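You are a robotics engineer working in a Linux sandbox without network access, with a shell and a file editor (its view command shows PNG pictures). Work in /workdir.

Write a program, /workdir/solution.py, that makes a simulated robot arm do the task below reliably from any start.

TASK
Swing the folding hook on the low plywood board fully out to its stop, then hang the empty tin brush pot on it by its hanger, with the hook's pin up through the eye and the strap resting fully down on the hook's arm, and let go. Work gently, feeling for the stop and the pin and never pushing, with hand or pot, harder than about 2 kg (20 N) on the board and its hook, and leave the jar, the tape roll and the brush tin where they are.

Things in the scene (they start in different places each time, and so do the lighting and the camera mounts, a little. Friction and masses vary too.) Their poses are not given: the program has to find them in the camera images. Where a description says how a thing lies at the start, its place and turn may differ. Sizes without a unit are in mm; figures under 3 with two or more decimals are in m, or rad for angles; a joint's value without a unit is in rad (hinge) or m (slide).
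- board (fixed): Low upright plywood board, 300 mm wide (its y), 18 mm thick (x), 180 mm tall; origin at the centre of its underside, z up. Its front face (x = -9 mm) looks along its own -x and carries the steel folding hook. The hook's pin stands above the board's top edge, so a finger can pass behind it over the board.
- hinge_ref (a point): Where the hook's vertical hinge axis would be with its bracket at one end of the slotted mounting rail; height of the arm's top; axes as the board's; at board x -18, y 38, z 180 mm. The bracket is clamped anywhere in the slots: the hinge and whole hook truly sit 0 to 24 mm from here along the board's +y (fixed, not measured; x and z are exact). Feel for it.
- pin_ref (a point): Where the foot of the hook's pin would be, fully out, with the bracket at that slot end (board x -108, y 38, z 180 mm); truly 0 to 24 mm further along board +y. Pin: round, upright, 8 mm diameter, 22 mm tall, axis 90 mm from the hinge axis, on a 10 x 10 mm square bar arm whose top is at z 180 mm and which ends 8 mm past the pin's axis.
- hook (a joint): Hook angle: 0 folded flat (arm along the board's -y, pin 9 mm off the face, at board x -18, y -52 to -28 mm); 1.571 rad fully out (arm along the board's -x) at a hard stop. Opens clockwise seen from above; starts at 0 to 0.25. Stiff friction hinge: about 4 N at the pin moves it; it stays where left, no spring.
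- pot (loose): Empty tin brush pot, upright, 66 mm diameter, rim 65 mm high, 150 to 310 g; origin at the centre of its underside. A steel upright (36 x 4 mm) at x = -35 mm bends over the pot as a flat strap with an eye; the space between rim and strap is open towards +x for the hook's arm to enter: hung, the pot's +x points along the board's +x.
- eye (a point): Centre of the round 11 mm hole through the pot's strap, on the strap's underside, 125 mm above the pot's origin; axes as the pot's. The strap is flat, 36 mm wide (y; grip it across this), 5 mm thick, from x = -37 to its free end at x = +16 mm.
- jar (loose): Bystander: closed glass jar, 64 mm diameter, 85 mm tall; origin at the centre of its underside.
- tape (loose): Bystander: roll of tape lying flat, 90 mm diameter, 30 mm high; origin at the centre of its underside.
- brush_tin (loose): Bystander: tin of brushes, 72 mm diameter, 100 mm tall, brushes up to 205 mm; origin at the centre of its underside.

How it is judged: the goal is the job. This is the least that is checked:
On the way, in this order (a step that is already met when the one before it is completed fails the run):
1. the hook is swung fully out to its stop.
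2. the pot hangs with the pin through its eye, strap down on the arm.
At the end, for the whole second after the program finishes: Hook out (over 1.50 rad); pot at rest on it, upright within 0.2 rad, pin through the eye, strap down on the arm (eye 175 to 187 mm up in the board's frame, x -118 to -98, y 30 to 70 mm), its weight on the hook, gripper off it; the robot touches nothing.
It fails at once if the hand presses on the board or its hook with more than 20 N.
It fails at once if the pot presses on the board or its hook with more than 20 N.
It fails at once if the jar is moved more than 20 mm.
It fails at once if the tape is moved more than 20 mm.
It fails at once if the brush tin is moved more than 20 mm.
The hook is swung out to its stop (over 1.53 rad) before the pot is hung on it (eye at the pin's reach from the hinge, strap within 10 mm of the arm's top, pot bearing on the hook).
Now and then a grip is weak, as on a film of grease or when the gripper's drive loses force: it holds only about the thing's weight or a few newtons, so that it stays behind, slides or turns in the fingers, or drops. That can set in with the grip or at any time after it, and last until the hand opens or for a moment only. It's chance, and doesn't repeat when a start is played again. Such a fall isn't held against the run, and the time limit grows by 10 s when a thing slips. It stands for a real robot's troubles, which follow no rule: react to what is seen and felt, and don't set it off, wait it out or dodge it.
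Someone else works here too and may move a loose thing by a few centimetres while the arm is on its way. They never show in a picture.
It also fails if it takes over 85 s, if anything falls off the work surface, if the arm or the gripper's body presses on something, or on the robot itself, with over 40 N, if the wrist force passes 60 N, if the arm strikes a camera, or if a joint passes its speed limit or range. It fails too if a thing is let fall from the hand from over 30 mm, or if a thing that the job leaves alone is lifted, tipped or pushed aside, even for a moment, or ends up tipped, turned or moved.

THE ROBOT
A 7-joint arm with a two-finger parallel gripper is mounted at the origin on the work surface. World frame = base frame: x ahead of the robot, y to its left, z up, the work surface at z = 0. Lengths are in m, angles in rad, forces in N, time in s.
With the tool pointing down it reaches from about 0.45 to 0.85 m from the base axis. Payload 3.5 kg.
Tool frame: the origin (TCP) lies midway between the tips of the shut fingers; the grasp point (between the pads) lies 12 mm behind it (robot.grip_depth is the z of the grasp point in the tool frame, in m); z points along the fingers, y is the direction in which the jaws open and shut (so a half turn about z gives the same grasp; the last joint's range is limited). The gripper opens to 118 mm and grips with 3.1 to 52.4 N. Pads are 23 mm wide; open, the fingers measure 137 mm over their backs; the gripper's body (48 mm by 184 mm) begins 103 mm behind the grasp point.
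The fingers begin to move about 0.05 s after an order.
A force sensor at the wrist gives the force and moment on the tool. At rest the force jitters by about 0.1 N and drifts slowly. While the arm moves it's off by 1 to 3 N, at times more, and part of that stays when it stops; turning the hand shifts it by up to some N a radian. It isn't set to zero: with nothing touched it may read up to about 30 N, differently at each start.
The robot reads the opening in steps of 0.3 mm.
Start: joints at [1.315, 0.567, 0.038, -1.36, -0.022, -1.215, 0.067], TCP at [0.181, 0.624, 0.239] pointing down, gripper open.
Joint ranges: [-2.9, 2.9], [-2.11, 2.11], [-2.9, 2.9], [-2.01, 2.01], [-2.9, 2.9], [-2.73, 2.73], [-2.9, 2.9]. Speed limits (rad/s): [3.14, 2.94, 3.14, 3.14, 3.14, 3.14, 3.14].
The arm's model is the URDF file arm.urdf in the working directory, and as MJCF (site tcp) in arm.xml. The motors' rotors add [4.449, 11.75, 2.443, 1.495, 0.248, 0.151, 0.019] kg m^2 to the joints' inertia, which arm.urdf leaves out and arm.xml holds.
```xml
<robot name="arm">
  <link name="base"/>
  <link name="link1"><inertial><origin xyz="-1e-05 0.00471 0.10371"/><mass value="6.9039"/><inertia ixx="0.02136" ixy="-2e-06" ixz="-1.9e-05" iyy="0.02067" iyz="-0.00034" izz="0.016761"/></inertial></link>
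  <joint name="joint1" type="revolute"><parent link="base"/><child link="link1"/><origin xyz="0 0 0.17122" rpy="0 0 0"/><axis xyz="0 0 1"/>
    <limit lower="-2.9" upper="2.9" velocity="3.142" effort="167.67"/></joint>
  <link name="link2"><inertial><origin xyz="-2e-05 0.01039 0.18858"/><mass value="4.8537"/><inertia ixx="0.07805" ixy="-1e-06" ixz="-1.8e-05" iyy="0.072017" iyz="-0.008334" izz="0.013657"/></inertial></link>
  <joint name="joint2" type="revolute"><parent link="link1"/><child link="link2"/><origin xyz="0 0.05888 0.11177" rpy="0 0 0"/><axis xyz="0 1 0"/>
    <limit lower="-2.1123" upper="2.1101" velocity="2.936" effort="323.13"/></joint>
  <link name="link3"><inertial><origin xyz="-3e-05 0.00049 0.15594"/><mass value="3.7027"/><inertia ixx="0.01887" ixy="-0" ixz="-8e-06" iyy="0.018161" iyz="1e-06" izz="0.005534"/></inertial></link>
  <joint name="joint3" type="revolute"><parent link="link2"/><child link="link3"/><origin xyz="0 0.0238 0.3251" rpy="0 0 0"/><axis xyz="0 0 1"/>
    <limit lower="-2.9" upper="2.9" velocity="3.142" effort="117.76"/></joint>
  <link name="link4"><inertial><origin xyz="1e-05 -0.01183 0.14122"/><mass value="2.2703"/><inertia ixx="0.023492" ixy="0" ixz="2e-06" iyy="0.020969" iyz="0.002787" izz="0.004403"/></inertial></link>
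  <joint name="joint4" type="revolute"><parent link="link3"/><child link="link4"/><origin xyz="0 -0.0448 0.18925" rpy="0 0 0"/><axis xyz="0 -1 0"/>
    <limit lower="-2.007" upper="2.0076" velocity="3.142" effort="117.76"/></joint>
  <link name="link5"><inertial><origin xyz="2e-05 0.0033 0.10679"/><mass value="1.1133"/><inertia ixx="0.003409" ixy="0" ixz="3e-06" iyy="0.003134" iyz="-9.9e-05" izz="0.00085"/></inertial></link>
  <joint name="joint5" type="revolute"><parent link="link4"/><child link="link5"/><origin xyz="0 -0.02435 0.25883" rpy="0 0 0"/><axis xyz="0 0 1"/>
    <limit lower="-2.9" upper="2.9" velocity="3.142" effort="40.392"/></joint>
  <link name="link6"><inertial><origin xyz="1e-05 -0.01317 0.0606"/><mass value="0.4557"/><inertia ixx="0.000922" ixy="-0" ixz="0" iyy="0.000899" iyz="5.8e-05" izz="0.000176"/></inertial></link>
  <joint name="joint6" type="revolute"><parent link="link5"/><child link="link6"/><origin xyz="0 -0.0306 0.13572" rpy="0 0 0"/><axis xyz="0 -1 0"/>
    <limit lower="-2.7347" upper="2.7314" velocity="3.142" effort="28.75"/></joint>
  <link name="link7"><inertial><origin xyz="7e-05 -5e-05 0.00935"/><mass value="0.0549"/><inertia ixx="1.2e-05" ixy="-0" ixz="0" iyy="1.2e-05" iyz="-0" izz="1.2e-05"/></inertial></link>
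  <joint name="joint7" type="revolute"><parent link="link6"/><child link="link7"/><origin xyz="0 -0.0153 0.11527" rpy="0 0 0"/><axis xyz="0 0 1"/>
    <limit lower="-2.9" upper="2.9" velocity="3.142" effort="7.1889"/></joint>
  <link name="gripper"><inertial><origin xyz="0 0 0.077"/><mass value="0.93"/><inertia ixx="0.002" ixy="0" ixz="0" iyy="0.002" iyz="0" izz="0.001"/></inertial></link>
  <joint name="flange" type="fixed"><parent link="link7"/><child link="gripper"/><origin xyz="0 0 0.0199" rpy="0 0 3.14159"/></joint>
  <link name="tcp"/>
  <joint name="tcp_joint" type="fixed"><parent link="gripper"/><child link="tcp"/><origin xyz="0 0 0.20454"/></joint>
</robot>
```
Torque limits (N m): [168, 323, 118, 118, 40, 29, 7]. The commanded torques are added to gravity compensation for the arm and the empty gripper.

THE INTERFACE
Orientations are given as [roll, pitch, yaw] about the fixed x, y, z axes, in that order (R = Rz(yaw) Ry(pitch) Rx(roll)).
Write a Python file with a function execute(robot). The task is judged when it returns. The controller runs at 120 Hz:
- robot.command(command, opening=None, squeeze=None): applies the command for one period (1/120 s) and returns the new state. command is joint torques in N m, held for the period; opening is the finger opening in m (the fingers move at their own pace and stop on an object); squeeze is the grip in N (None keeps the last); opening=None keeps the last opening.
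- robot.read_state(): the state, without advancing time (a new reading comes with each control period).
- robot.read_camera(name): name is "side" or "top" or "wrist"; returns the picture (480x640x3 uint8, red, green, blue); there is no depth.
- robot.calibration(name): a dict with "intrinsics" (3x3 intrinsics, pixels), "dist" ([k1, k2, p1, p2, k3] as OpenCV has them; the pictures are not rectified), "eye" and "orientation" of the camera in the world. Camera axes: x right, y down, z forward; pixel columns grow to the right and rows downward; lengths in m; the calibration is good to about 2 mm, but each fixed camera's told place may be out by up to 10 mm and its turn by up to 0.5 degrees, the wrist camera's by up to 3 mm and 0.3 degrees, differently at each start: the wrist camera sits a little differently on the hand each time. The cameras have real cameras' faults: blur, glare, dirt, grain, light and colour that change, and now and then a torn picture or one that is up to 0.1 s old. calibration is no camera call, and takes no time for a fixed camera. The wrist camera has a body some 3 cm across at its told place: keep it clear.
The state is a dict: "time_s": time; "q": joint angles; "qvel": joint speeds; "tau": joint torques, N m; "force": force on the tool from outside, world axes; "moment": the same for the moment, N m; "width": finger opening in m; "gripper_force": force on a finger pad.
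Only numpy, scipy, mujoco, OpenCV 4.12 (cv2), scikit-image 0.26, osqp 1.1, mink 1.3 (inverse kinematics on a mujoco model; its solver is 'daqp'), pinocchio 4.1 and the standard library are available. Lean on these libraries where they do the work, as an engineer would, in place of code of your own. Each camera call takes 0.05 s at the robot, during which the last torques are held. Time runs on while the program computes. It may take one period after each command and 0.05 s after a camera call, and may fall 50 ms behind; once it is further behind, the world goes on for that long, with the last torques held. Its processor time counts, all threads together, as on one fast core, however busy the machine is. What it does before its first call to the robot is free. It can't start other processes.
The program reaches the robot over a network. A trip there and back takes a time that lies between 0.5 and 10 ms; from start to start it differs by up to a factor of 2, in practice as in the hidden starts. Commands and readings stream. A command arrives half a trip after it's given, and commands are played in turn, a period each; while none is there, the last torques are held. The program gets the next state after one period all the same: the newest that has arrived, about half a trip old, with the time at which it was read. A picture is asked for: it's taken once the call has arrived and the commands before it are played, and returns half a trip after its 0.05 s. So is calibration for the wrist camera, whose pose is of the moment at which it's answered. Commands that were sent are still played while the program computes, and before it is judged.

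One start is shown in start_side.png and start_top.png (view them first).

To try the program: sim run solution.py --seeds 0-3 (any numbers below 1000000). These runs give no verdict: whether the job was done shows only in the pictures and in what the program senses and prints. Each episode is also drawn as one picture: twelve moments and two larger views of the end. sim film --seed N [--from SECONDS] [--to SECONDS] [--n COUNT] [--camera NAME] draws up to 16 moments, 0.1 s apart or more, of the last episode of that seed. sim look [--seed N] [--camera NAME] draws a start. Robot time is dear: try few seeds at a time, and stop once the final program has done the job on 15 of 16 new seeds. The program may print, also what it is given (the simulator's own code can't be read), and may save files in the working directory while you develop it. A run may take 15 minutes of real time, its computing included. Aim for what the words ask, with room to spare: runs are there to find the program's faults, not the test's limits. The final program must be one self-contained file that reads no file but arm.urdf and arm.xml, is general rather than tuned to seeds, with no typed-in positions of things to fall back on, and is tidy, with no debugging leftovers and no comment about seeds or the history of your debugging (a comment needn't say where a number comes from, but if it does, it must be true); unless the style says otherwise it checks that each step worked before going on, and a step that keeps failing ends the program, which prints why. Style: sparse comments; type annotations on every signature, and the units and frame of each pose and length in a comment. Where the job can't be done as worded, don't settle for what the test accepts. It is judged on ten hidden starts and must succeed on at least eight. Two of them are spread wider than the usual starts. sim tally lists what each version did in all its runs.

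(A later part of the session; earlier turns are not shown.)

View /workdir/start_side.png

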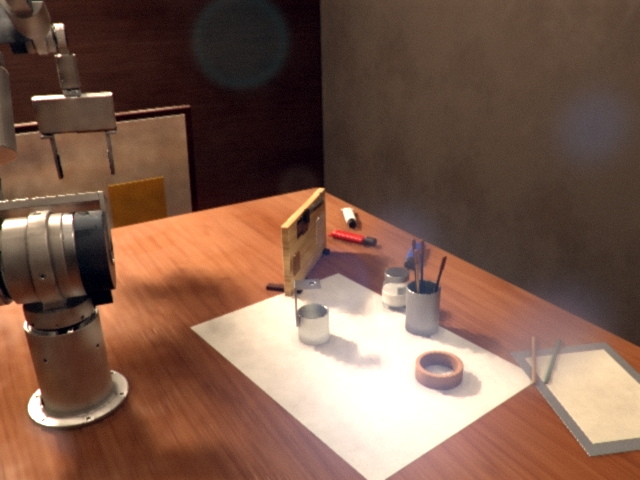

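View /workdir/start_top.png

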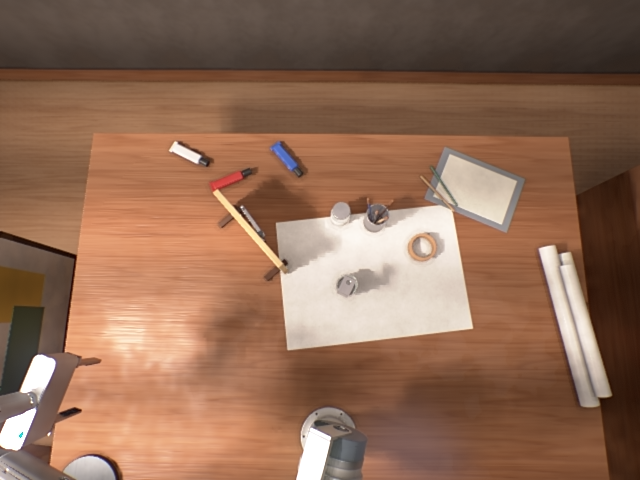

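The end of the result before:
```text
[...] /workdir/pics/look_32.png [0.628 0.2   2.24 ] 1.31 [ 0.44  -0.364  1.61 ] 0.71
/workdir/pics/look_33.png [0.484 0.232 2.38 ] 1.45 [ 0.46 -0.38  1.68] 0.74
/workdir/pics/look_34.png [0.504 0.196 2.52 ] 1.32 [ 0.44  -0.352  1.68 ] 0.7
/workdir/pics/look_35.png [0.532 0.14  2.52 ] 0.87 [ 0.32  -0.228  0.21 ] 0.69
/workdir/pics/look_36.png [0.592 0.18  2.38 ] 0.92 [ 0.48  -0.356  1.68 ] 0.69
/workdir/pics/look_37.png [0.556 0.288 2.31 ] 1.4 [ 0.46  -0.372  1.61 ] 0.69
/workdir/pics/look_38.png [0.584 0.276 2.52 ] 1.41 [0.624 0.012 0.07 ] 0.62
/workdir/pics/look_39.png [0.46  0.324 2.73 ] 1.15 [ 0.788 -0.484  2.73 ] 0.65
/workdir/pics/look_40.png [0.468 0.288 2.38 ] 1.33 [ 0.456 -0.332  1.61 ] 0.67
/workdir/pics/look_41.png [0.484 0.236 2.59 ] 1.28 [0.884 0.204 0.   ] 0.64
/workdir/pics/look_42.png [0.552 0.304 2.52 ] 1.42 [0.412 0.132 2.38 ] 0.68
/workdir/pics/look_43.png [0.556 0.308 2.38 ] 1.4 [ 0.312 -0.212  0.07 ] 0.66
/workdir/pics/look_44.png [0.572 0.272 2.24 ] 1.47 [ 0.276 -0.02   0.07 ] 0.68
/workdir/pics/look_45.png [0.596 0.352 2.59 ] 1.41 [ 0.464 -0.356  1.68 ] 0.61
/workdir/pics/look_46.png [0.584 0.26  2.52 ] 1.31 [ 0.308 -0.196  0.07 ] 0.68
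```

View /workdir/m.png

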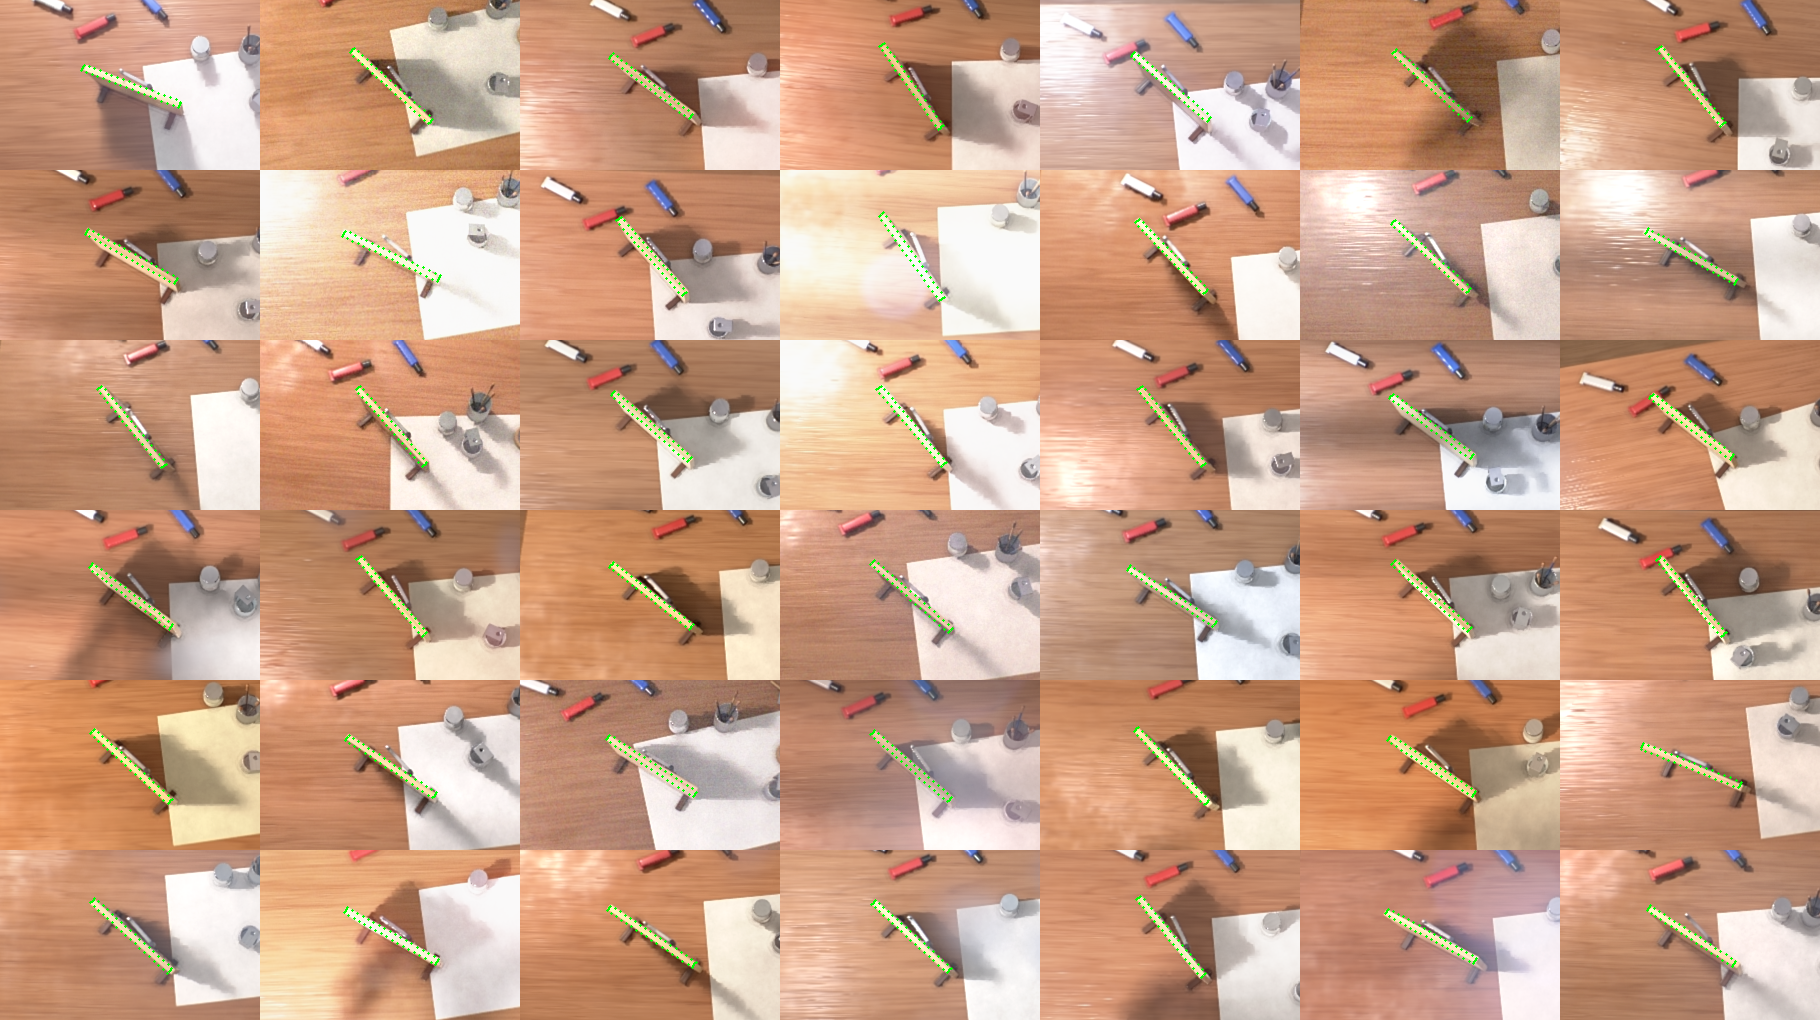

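```bash
cd /workdir; sim run dev/run.py --seeds 16,17,20,27,29,31,32,35 > out4.txt; grep -vE "\] (top|near|board|fit|hook|drag|inhand) |drawn" out4.txt
```

```bash
cd /workdir; mk(){ cat dev/run.py dev/p5_inj.py | sed 's/< 68:/< 0:/' > dev/$1.py; echo "WHEN = lambda j: $2; LEN = $3" >> dev/$1.py; }
mk ia "j.eye()[2] > .15 and D(j) < .13" 0.066
mk ib "j.eye()[2] > .2 and j.eye()[2] < .218 and D(j) < .004" 0.3
mk ic "j.eye()[2] > .2 and D(j) < .04" 0.3
sim run dev/ia.py --seeds 2 > oa.txt & sim run dev/ib.py --seeds 4 > ob.txt & sim run dev/ic.py --seeds 11 > oc.txt; wait; cat oa.txt ob.txt oc.txt | grep -vE "\] (top|near|board|fit|hook|drag|out|tape|jar|brush) "
```

```text
seed 16: ran (28.49 s, 2.76 s of it while the program computed)
  peaks (forces smoothed over 0.04 s; joint_speed as a share of its limit): {'wrist_N': 10.36, 'joint_speed': 0.79}; upsets: ['pot was moved 20 mm at 13.0 s']
  printed:
    [20.5] out True 0.015513643206928907 1.5731199125668807 [ 0.0002 -0.5978  0.    ]
    [26.8] survey [ 0.6122 -0.0957  3.4696] 0.7202298372563216
    [26.9] tape [ 0.6439 -0.2759  0.    ] 0.8733224868774414
    [26.9] jar [ 0.6599 -0.0059  0.    ] 0.6187456846237183
    [27.0] brush tin [ 0.7219 -0.1019  0.    ] 0.533517599105835
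    [27.0] Stopped: the jar stands where the pot has to hang, 49 mm from the pin's axis, and must not be moved.
    [27.2] saved 19225012819
seed 17: ran (53.39 s, 3.57 s of it while the program computed)
  peaks (forces smoothed over 0.04 s; joint_speed as a share of its limit): {'wrist_N': 8.73, 'joint_speed': 0.79}
  printed:
    [20.3] out True 0.004978217501471794 1.5857881815432655 [ 0.0101 -0.1754  0.    ]
    [26.7] survey [ 0.4603 -0.1799  0.3755] 0.7263983835410592
    [26.7] tape [ 0.5938 -0.3038  0.    ] 0.9295997619628906
    [26.8] jar [ 0.6998 -0.0258  0.    ] 0.7325226664543152
    [26.8] brush tin [ 0.6818 -0.2198  0.    ] 0.5633366703987122
    [29.6] sight [ 0.4608 -0.1804  0.3746] 0.7310138806670915
    [33.5] route [ 0.4608 -0.1804] [0.6228 0.0326] 73 0.1039912055867234 0.01724508506486362 0.01724508506486362
    [37.7] slip px 2.0825549772487872 3.0039540470896062
    [40.6] probe 0j False 0.1958637540643184 [-0.4241 -0.0833  0.061 ]
    [41.9] seat True 0.17849560836224304 [-0.0231  0.6512  4.0391]
    [43.6] hangs [  -0.6776    0.4683    2.077  2432.599     5.963     0.2304] 0.639226990109014
    [51.9] moved mm {'tape': 0.1, 'jar': 0.5, 'brush tin': 0.3}
    [51.9] The pot hangs on the hook.
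    [52.1] saved 19225003141
seed 20: ran (73.58 s, 3.77 s of it while the program computed)
  peaks (forces smoothed over 0.04 s; joint_speed as a share of its limit): {'wrist_N': 9.03, 'joint_speed': 0.79}; upsets: ['pot was moved 26 mm at 27.9 s']
  printed:
    [20.5] out True 0.01005151379839719 1.577116353138338 [ 0.0018 -0.1713  0.    ]
    [26.9] survey [ 0.4765 -0.0048  3.3119] 0.7194080522264199
    [26.9] tape [ 0.6458 -0.3219  0.    ] 0.8887105584144592
    [27.0] jar [0.6818 0.0021 0.    ] 0.7617800831794739
    [27.0] brush tin [ 0.6498 -0.1659  0.    ] 0.5104110240936279
    [29.0] sight [0.4564 0.0102 3.3226] 0.7840340649089292
    [30.1] sight [0.4564 0.0101 3.3217] 0.7804005072086242
    [33.5] 33.5 s: the fingers did not close on the strap
    [35.8] sight [0.4562 0.0105 3.3316] 0.8064847044394396
    [39.7] route [0.4562 0.0105] [0.7382 0.0645] 154 0.04263203845201001 0.007959955157370809 0.017697167628373263
    [46.4] slip px 3.6784596589393503 0.17189244721388464
    [46.4] 46.4 s: the pot has slipped in the fingers
    [50.9] sight [0.7403 0.0611 2.2667] 0.8201849021614588
    [56.3] route [0.7403 0.0611] [0.7377 0.0611] 2 0.018101619571091007 0.016022849913687423 0.016022849913687423
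    [58.5] slip px 0.6075926075797791 4.747923108505504
    [61.4] probe 0j False 0.19583233445397802 [ 0.2487 -0.2087  0.1996]
    [62.1] seat True 0.18344335462415495 [-0.7682  0.288   5.2341]
    [63.8] hangs [  -0.0322    0.3093    0.7049 2512.7191    0.248   -10.6284] 0.6556902519517299
    [72.1] moved mm {'tape': 0.0, 'jar': 0.3, 'brush tin': 0.3}
    [72.1] The pot hangs on the hook.
    [72.3] saved 19225008942
seed 27: ran (70.42 s, 3.97 s of it while the program computed)
  peaks (forces smoothed over 0.04 s; joint_speed as a share of its limit): {'wrist_N': 9.53, 'joint_speed': 0.78}; upsets: ['pot was moved 32 mm at 12.6 s']
  printed:
    [20.1] out True 0.022768453116377867 1.5839656396880104 [0.0078 0.2277 0.    ]
    [26.5] survey [ 0.507  -0.039   6.0186] 0.724905054027563
    [26.5] tape [ 0.6019 -0.3339  0.    ] 0.9136894941329956
    [26.6] jar [0.6339 0.0101 0.    ] 0.5939012169837952
    [26.6] brush tin [ 0.6519 -0.1279  0.    ] 0.46917757391929626
    [28.6] sight [ 0.5079 -0.0391  6.0239] 0.7722193311106607
    [32.5] route [ 0.5079 -0.0391] [0.5619 0.0629] 35 0.07058814403252653 0.017140302947401667 0.017140302947401667
    [36.7] slip px 8.011635677374226 2.231559821470068
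    [36.7] 36.7 s: the pot has slipped in the fingers
    [40.8] sight [0.5617 0.0625 2.4145] 0.731512618368669
    [46.2] route [0.5617 0.0625] [0.5617 0.0625] 1 0.017534139381846614 0.017534139381846614 0.017534139381846614
    [46.4] 46.4 s: the grip failed or the pot touched something while it was carried
    [50.7] sight [0.5615 0.0624 2.4197] 0.71678603439858
    [56.2] route [0.5615 0.0624] [0.5615 0.0624] 1 0.017745040710407514 0.017745040710407514 0.017745040710407514
    [58.5] slip px 0.29449771613964093 1.201088129489758
    [60.9] probe 0j True 0.2009613202947374 [ 0.3815 -0.2405  2.6763]
    [61.6] slip px 0.49870185331118727 2.676588832748697
    [62.2] probe (0.002+0j) True 0.20109806077247377 [ 0.0158 -0.5965  2.6772]
    [63.2] probe (-0.002+2.4492935982947063e-19j) True 0.20099054672740674 [ 0.3462 -0.462   2.7412]
    [64.1] probe (0.0010000000000000002+0.0017320508075688772j) True 0.2010557632084377 [ 0.0038 -0.3029  2.5671]
    [64.8] slip px 0.7575979722263271 1.0174958412388284
    [66.0] probe (-0.0010000000000000009-0.0017320508075688767j) False 0.19585372316147726 [-0.0741 -0.1042  0.016 ]
    [67.2] seat True 0.17875657454932875 [-0.7168  0.3042  4.0343]
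    [68.9] hangs [   1.7214    0.9524    1.6165 2414.8194  -19.2583    1.5277] 0.6549917857741678
    [68.9] The pot hangs on the hook.
    [69.1] saved 19225014404
seed 29: ran (53.07 s, 3.56 s of it while the program computed)
  peaks (forces smoothed over 0.04 s; joint_speed as a share of its limit): {'wrist_N': 9.54, 'joint_speed': 0.77}
  printed:
    [20.9] out True 0.0036218921348067858 1.565821642264624 [ 0.0011 -1.4395  0.    ]
    [27.4] survey [ 0.507  -0.1178  0.0609] 0.696541844055303
    [27.4] tape [ 0.6079 -0.3239  0.    ] 0.8773744702339172
    [27.5] jar [ 0.7259 -0.0019  0.    ] 0.8063376545906067
    [27.5] brush tin [ 0.6719 -0.1099  0.    ] 0.5118386745452881
    [29.9] sight [ 0.5075 -0.1178  0.0702] 0.6830628142077997
    [33.7] route [ 0.5075 -0.1178] [0.5225 0.0742] 65 0.07586163968730025 0.017943989896711636 0.017943989896711636
    [37.6] slip px 1.0204668643855812 2.532558082541472
    [40.5] probe 0j False 0.19581784308049915 [-0.0283  0.1332 -0.0162]
    [41.8] seat True 0.17881666841095295 [-0.7385  0.1256  4.2571]
    [43.5] hangs [  -0.1746    0.8198    1.4953 2390.5374   -2.3296  -10.7452] 0.6787919575312037
    [51.5] moved mm {'tape': 0.1, 'jar': 0.1, 'brush tin': 3.8}
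    [51.5] The pot hangs on the hook.
    [51.8] saved 19324997472
seed 31: ran (59.73 s, 3.71 s of it while the program computed)
  peaks (forces smoothed over 0.04 s; joint_speed as a share of its limit): {'wrist_N': 9.61, 'joint_speed': 0.79}; upsets: ['pot was moved 18 mm at 29.2 s']
  printed:
    [20.8] out True 0.016260101982731385 1.5737180630019763 [ 0.0004 -0.7962  0.    ]
    [27.1] survey [ 0.4618 -0.2603  2.8224] 0.7069555773523432
    [27.1] tape [ 0.5758 -0.3299  0.    ] 0.9313768744468689
    [27.2] jar [0.7178 0.0241 0.    ] 0.8374241590499878
    [27.3] brush tin [ 0.7138 -0.1279  0.    ] 0.5787696838378906
    [28.9] sight [ 0.462  -0.2605  2.8328] 0.7856566528440544
    [30.9] 30.9 s: the pot has been moved
    [33.0] sight [ 0.4625 -0.2422  2.8288] 0.7691699138720799
    [36.9] route [ 0.4625 -0.2422] [ 0.5885 -0.0442] 67 0.0651282709360939 0.018049953098270927 0.018049953098270927
    [44.1] slip px 1.2360616803757603 5.893311394758713
    [47.0] probe 0j False 0.1958456314444115 [-0.3361 -0.1586  0.2337]
    [48.3] seat True 0.1786364389223601 [-0.219   0.343   4.0702]
    [49.9] hangs [  -0.2663    1.0395    1.9644 2308.9664    2.3947    6.4463] 0.635106295562999
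    [58.2] moved mm {'tape': 0.0, 'jar': 0.0, 'brush tin': 1.2}
    [58.2] The pot hangs on the hook.
    [58.4] saved 19414041142
seed 32: ran (52.41 s, 3.36 s of it while the program computed)
  peaks (forces smoothed over 0.04 s; joint_speed as a share of its limit): {'wrist_N': 9.28, 'joint_speed': 0.79}
  printed:
    [19.6] out True 0.016957458868760673 1.579280583613645 [0.0032 0.5571 0.    ]
    [25.9] survey [ 0.4525 -0.1402  0.9879] 0.6676704198911245
    [26.0] tape [ 0.6019 -0.3299  0.    ] 0.9153145551681519
    [26.1] jar [0.7119 0.0181 0.    ] 0.8367345929145813
    [26.1] brush tin [ 0.6939 -0.1539  0.    ] 0.5607001781463623
    [29.4] sight [ 0.4525 -0.1408  0.9985] 0.6503456551314106
    [33.3] route [ 0.4525 -0.1408] [ 0.5905 -0.0058] 54 0.13664002818600782 0.01799808275540401 0.01799808275540401
    [36.8] slip px 0.4209996993528826 0.8791165043676094
    [39.7] probe 0j False 0.19585954759589716 [0.1777 0.1371 0.1095]
    [41.0] seat True 0.17885084204039892 [-0.6707 -0.0051  4.0497]
    [42.6] hangs [   0.1182   -0.4426    0.6068 2402.9047    4.5735   16.3826] 0.5740485160904119
    [50.9] moved mm {'tape': 0.0, 'jar': 0.2, 'brush tin': 1.2}
    [50.9] The pot hangs on the hook.
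    [51.1] saved 19490477223
seed 35: ran (53.03 s, 3.27 s of it while the program computed)
  peaks (forces smoothed over 0.04 s; joint_speed as a share of its limit): {'wrist_N': 9.73, 'joint_speed': 0.76}; upsets: ['pot was moved 22 mm at 13.0 s']
  printed:
    [20.6] out True 0.0024634955262082957 1.5783755218704814 [ 0.0026 -0.5092  0.    ]
    [27.1] survey [0.6008 0.0258 0.899 ] 0.624885502013228
    [27.1] tape [ 0.5517 -0.3717  0.    ] 0.6725466847419739
    [27.2] jar [0.6897 0.0083 0.    ] 0.6821224689483643
    [27.3] brush tin [ 0.6897 -0.1257  0.    ] 0.5737854838371277
    [30.2] sight [0.6009 0.0252 0.9047] 0.6815775366518029
    [34.0] route [0.6009 0.0252] [0.5564 0.1692] 49 0.024680981607819646 0.017635052899006992 0.017635052899006992
    [37.5] slip px 1.4789809514984846 4.2259423353353895
    [40.4] probe 0j False 0.195821155346721 [ 0.1964  0.2719 -0.1385]
    [41.6] seat True 0.17887326631907888 [-0.4201  0.2673  4.1108]
    [43.3] hangs [   0.7553    0.0649    0.4896 2734.3491   -1.0482   -6.5335] 0.6950322966679362
    [51.5] moved mm {'tape': 0.1, 'jar': 2.0, 'brush tin': 0.3}
    [51.5] The pot hangs on the hook.
    [51.7] saved 19505227005
8 run
```

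```text
seed 2: ran (59.34 s, 3.56 s of it while the program computed)
  peaks (forces smoothed over 0.04 s; joint_speed as a share of its limit): {'wrist_N': 9.86, 'joint_speed': 0.78}; upsets: ['pot was moved 19 mm at 29.8 s']
  printed:
    [26.4] survey [ 0.4504 -0.1445  6.0841] 0.5957479378894017
    [28.8] sight [ 0.4516 -0.145   6.0876] 0.7581720138798236
    [30.6] 30.6 s: the pot has been moved
    [32.6] sight [ 0.4682 -0.1539  6.0942] 0.7065001174598908
    [36.5] inhand [ 1.5156 -0.6138  2.429  78.9147] 0.604791926746858 0.035375 39.99482274055481
    [36.5] route [ 0.4682 -0.1539] [0.5012 0.0021] 54 0.10746852043063707 0.017050243016176483 0.017050243016176483
    [38.2] INJECT [ 0.5011 -0.0728  0.16  ]
    [40.5] inhand [  0.1655  -0.0318 -10.9124   2.835 ] 0.7403184766521529 0.035375 39.999874234199524
    [40.5] slip px 8.268557884324052 8.715778716476294
    [40.5] 40.5 s: the pot has slipped in the fingers
    [44.3] sight [0.5013 0.0022 2.2899] 0.659255663469575
    [49.8] inhand [ 0.1237 -0.0653  2.4218 -1.4585] 0.712411825574159 0.035375 39.99947190284729
    [49.8] route [0.5013 0.0022] [0.5013 0.0022] 1 0.01693658966751336 0.01693658966751336 0.01693658966751336
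    [52.0] inhand [-1.0877 -0.3148 -0.2672 39.9124] 0.6400994342938839 0.035375 39.99929040670395
    [52.0] slip px 0.8218700455456426 4.732948240554534
    [54.9] probe 0j False 0.19584648262560833 [-0.0342 -0.2782 -0.3042]
    [56.1] seat True 0.17880785600854612 [-1.1472  0.6223  4.0981]
    [57.8] hangs [  -0.2192    0.0465    1.9192 2295.0173   -1.5656  -11.5362] 0.6374586553580412
    [57.8] The pot hangs on the hook.
    [58.0] saved 19680878117
seed 2 drawn, picture: /workdir/pics/film_41_2.png
1 run
seed 4: ran (41.78 s, 2.87 s of it while the program computed)
  peaks (forces smoothed over 0.04 s; joint_speed as a share of its limit): {'wrist_N': 9.04, 'joint_speed': 0.75}
  printed:
    [26.4] survey [ 0.52   -0.0626  1.3135] 0.684894952858442
    [29.9] sight [ 0.5205 -0.063   1.3062] 0.6916396898192737
    [33.8] inhand [0.1777 0.0825 3.3021 9.1888] 0.6877104375678981 0.035375 39.99970078468323
    [33.8] route [ 0.5205 -0.063 ] [0.5595 0.096 ] 54 0.11753255890580605 0.017546368122719702 0.017546368122719702
    [37.0] inhand [-0.4685 -0.2396  2.3011  8.3405] 0.7946423594220327 0.035375 39.99940037727356
    [37.0] slip px 0.8313773561742936 0.8754000734669563
    [38.3] INJECT [0.5712 0.1503 0.2178]
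    [38.4] 38.4 s: the pot dropped or touched something above the pin
    [40.3] hangs [   1.9025   -2.179    -2.4639 2270.0792    7.9717   34.8315] 0.6813542506440576
    [40.3] The pot hangs on the hook.
    [40.5] saved 19680862786
seed 4 drawn, picture: /workdir/pics/film_40_4.png
1 run
seed 11: ran (63.08 s, 3.73 s of it while the program computed)
  peaks (forces smoothed over 0.04 s; joint_speed as a share of its limit): {'wrist_N': 10.09, 'joint_speed': 0.76}
  printed:
    [26.2] survey [ 0.5436 -0.2477  5.4479] 0.7342248043304551
    [28.0] sight [ 0.5433 -0.2481  5.4517] 0.8156209785692891
    [31.9] inhand [-0.9179 -0.1182 -1.0926 43.2645] 0.7716112412870487 0.035375 39.99771326780319
    [31.9] route [ 0.5433 -0.2481] [0.5046 0.0579] 103 0.03302136586764215 0.01778281917998728 0.01778281917998728
    [36.6] inhand [ 0.5139 -0.2099  1.6565  0.2907] 0.676734513024457 0.035375 39.99955505132675
    [36.6] slip px 0.18607551916035184 5.164893499436214
    [37.0] INJECT [0.507  0.074  0.2233]
    [37.6] 37.6 s: the pot dropped or touched something above the pin
    [39.2] hangs [   4.6174   -4.6079   -2.1997 2515.6452   31.7359  -30.8868] 0.06197349756468412
    [40.5] sight [0.5295 0.1416 2.9791] 0.7235286671747682
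    [41.9] sight [0.5294 0.1415 2.9838] 0.7552431670585426
    [44.2] 44.2 s: the hand touched something above the pot
    [46.2] sight [0.5293 0.1415 2.9816] 0.7544291806441897
    [48.5] 48.5 s: the hand touched something above the pot
    [50.5] sight [0.5293 0.1416 2.9808] 0.7503195258948494
    [52.8] 52.8 s: the hand touched something above the pot
    [54.8] sight [0.5293 0.1416 2.9796] 0.7512033510146072
    [57.0] 57.0 s: the hand touched something above the pot
    [59.1] sight [0.5293 0.1416 2.9808] 0.7490026646502228
    [61.4] 61.4 s: the hand touched something above the pot
    [61.6] Stopped: the pot could not be hung in six tries.
    [61.8] saved 19680891123
seed 11 drawn, picture: /workdir/pics/film_42_11.png
1 run
```

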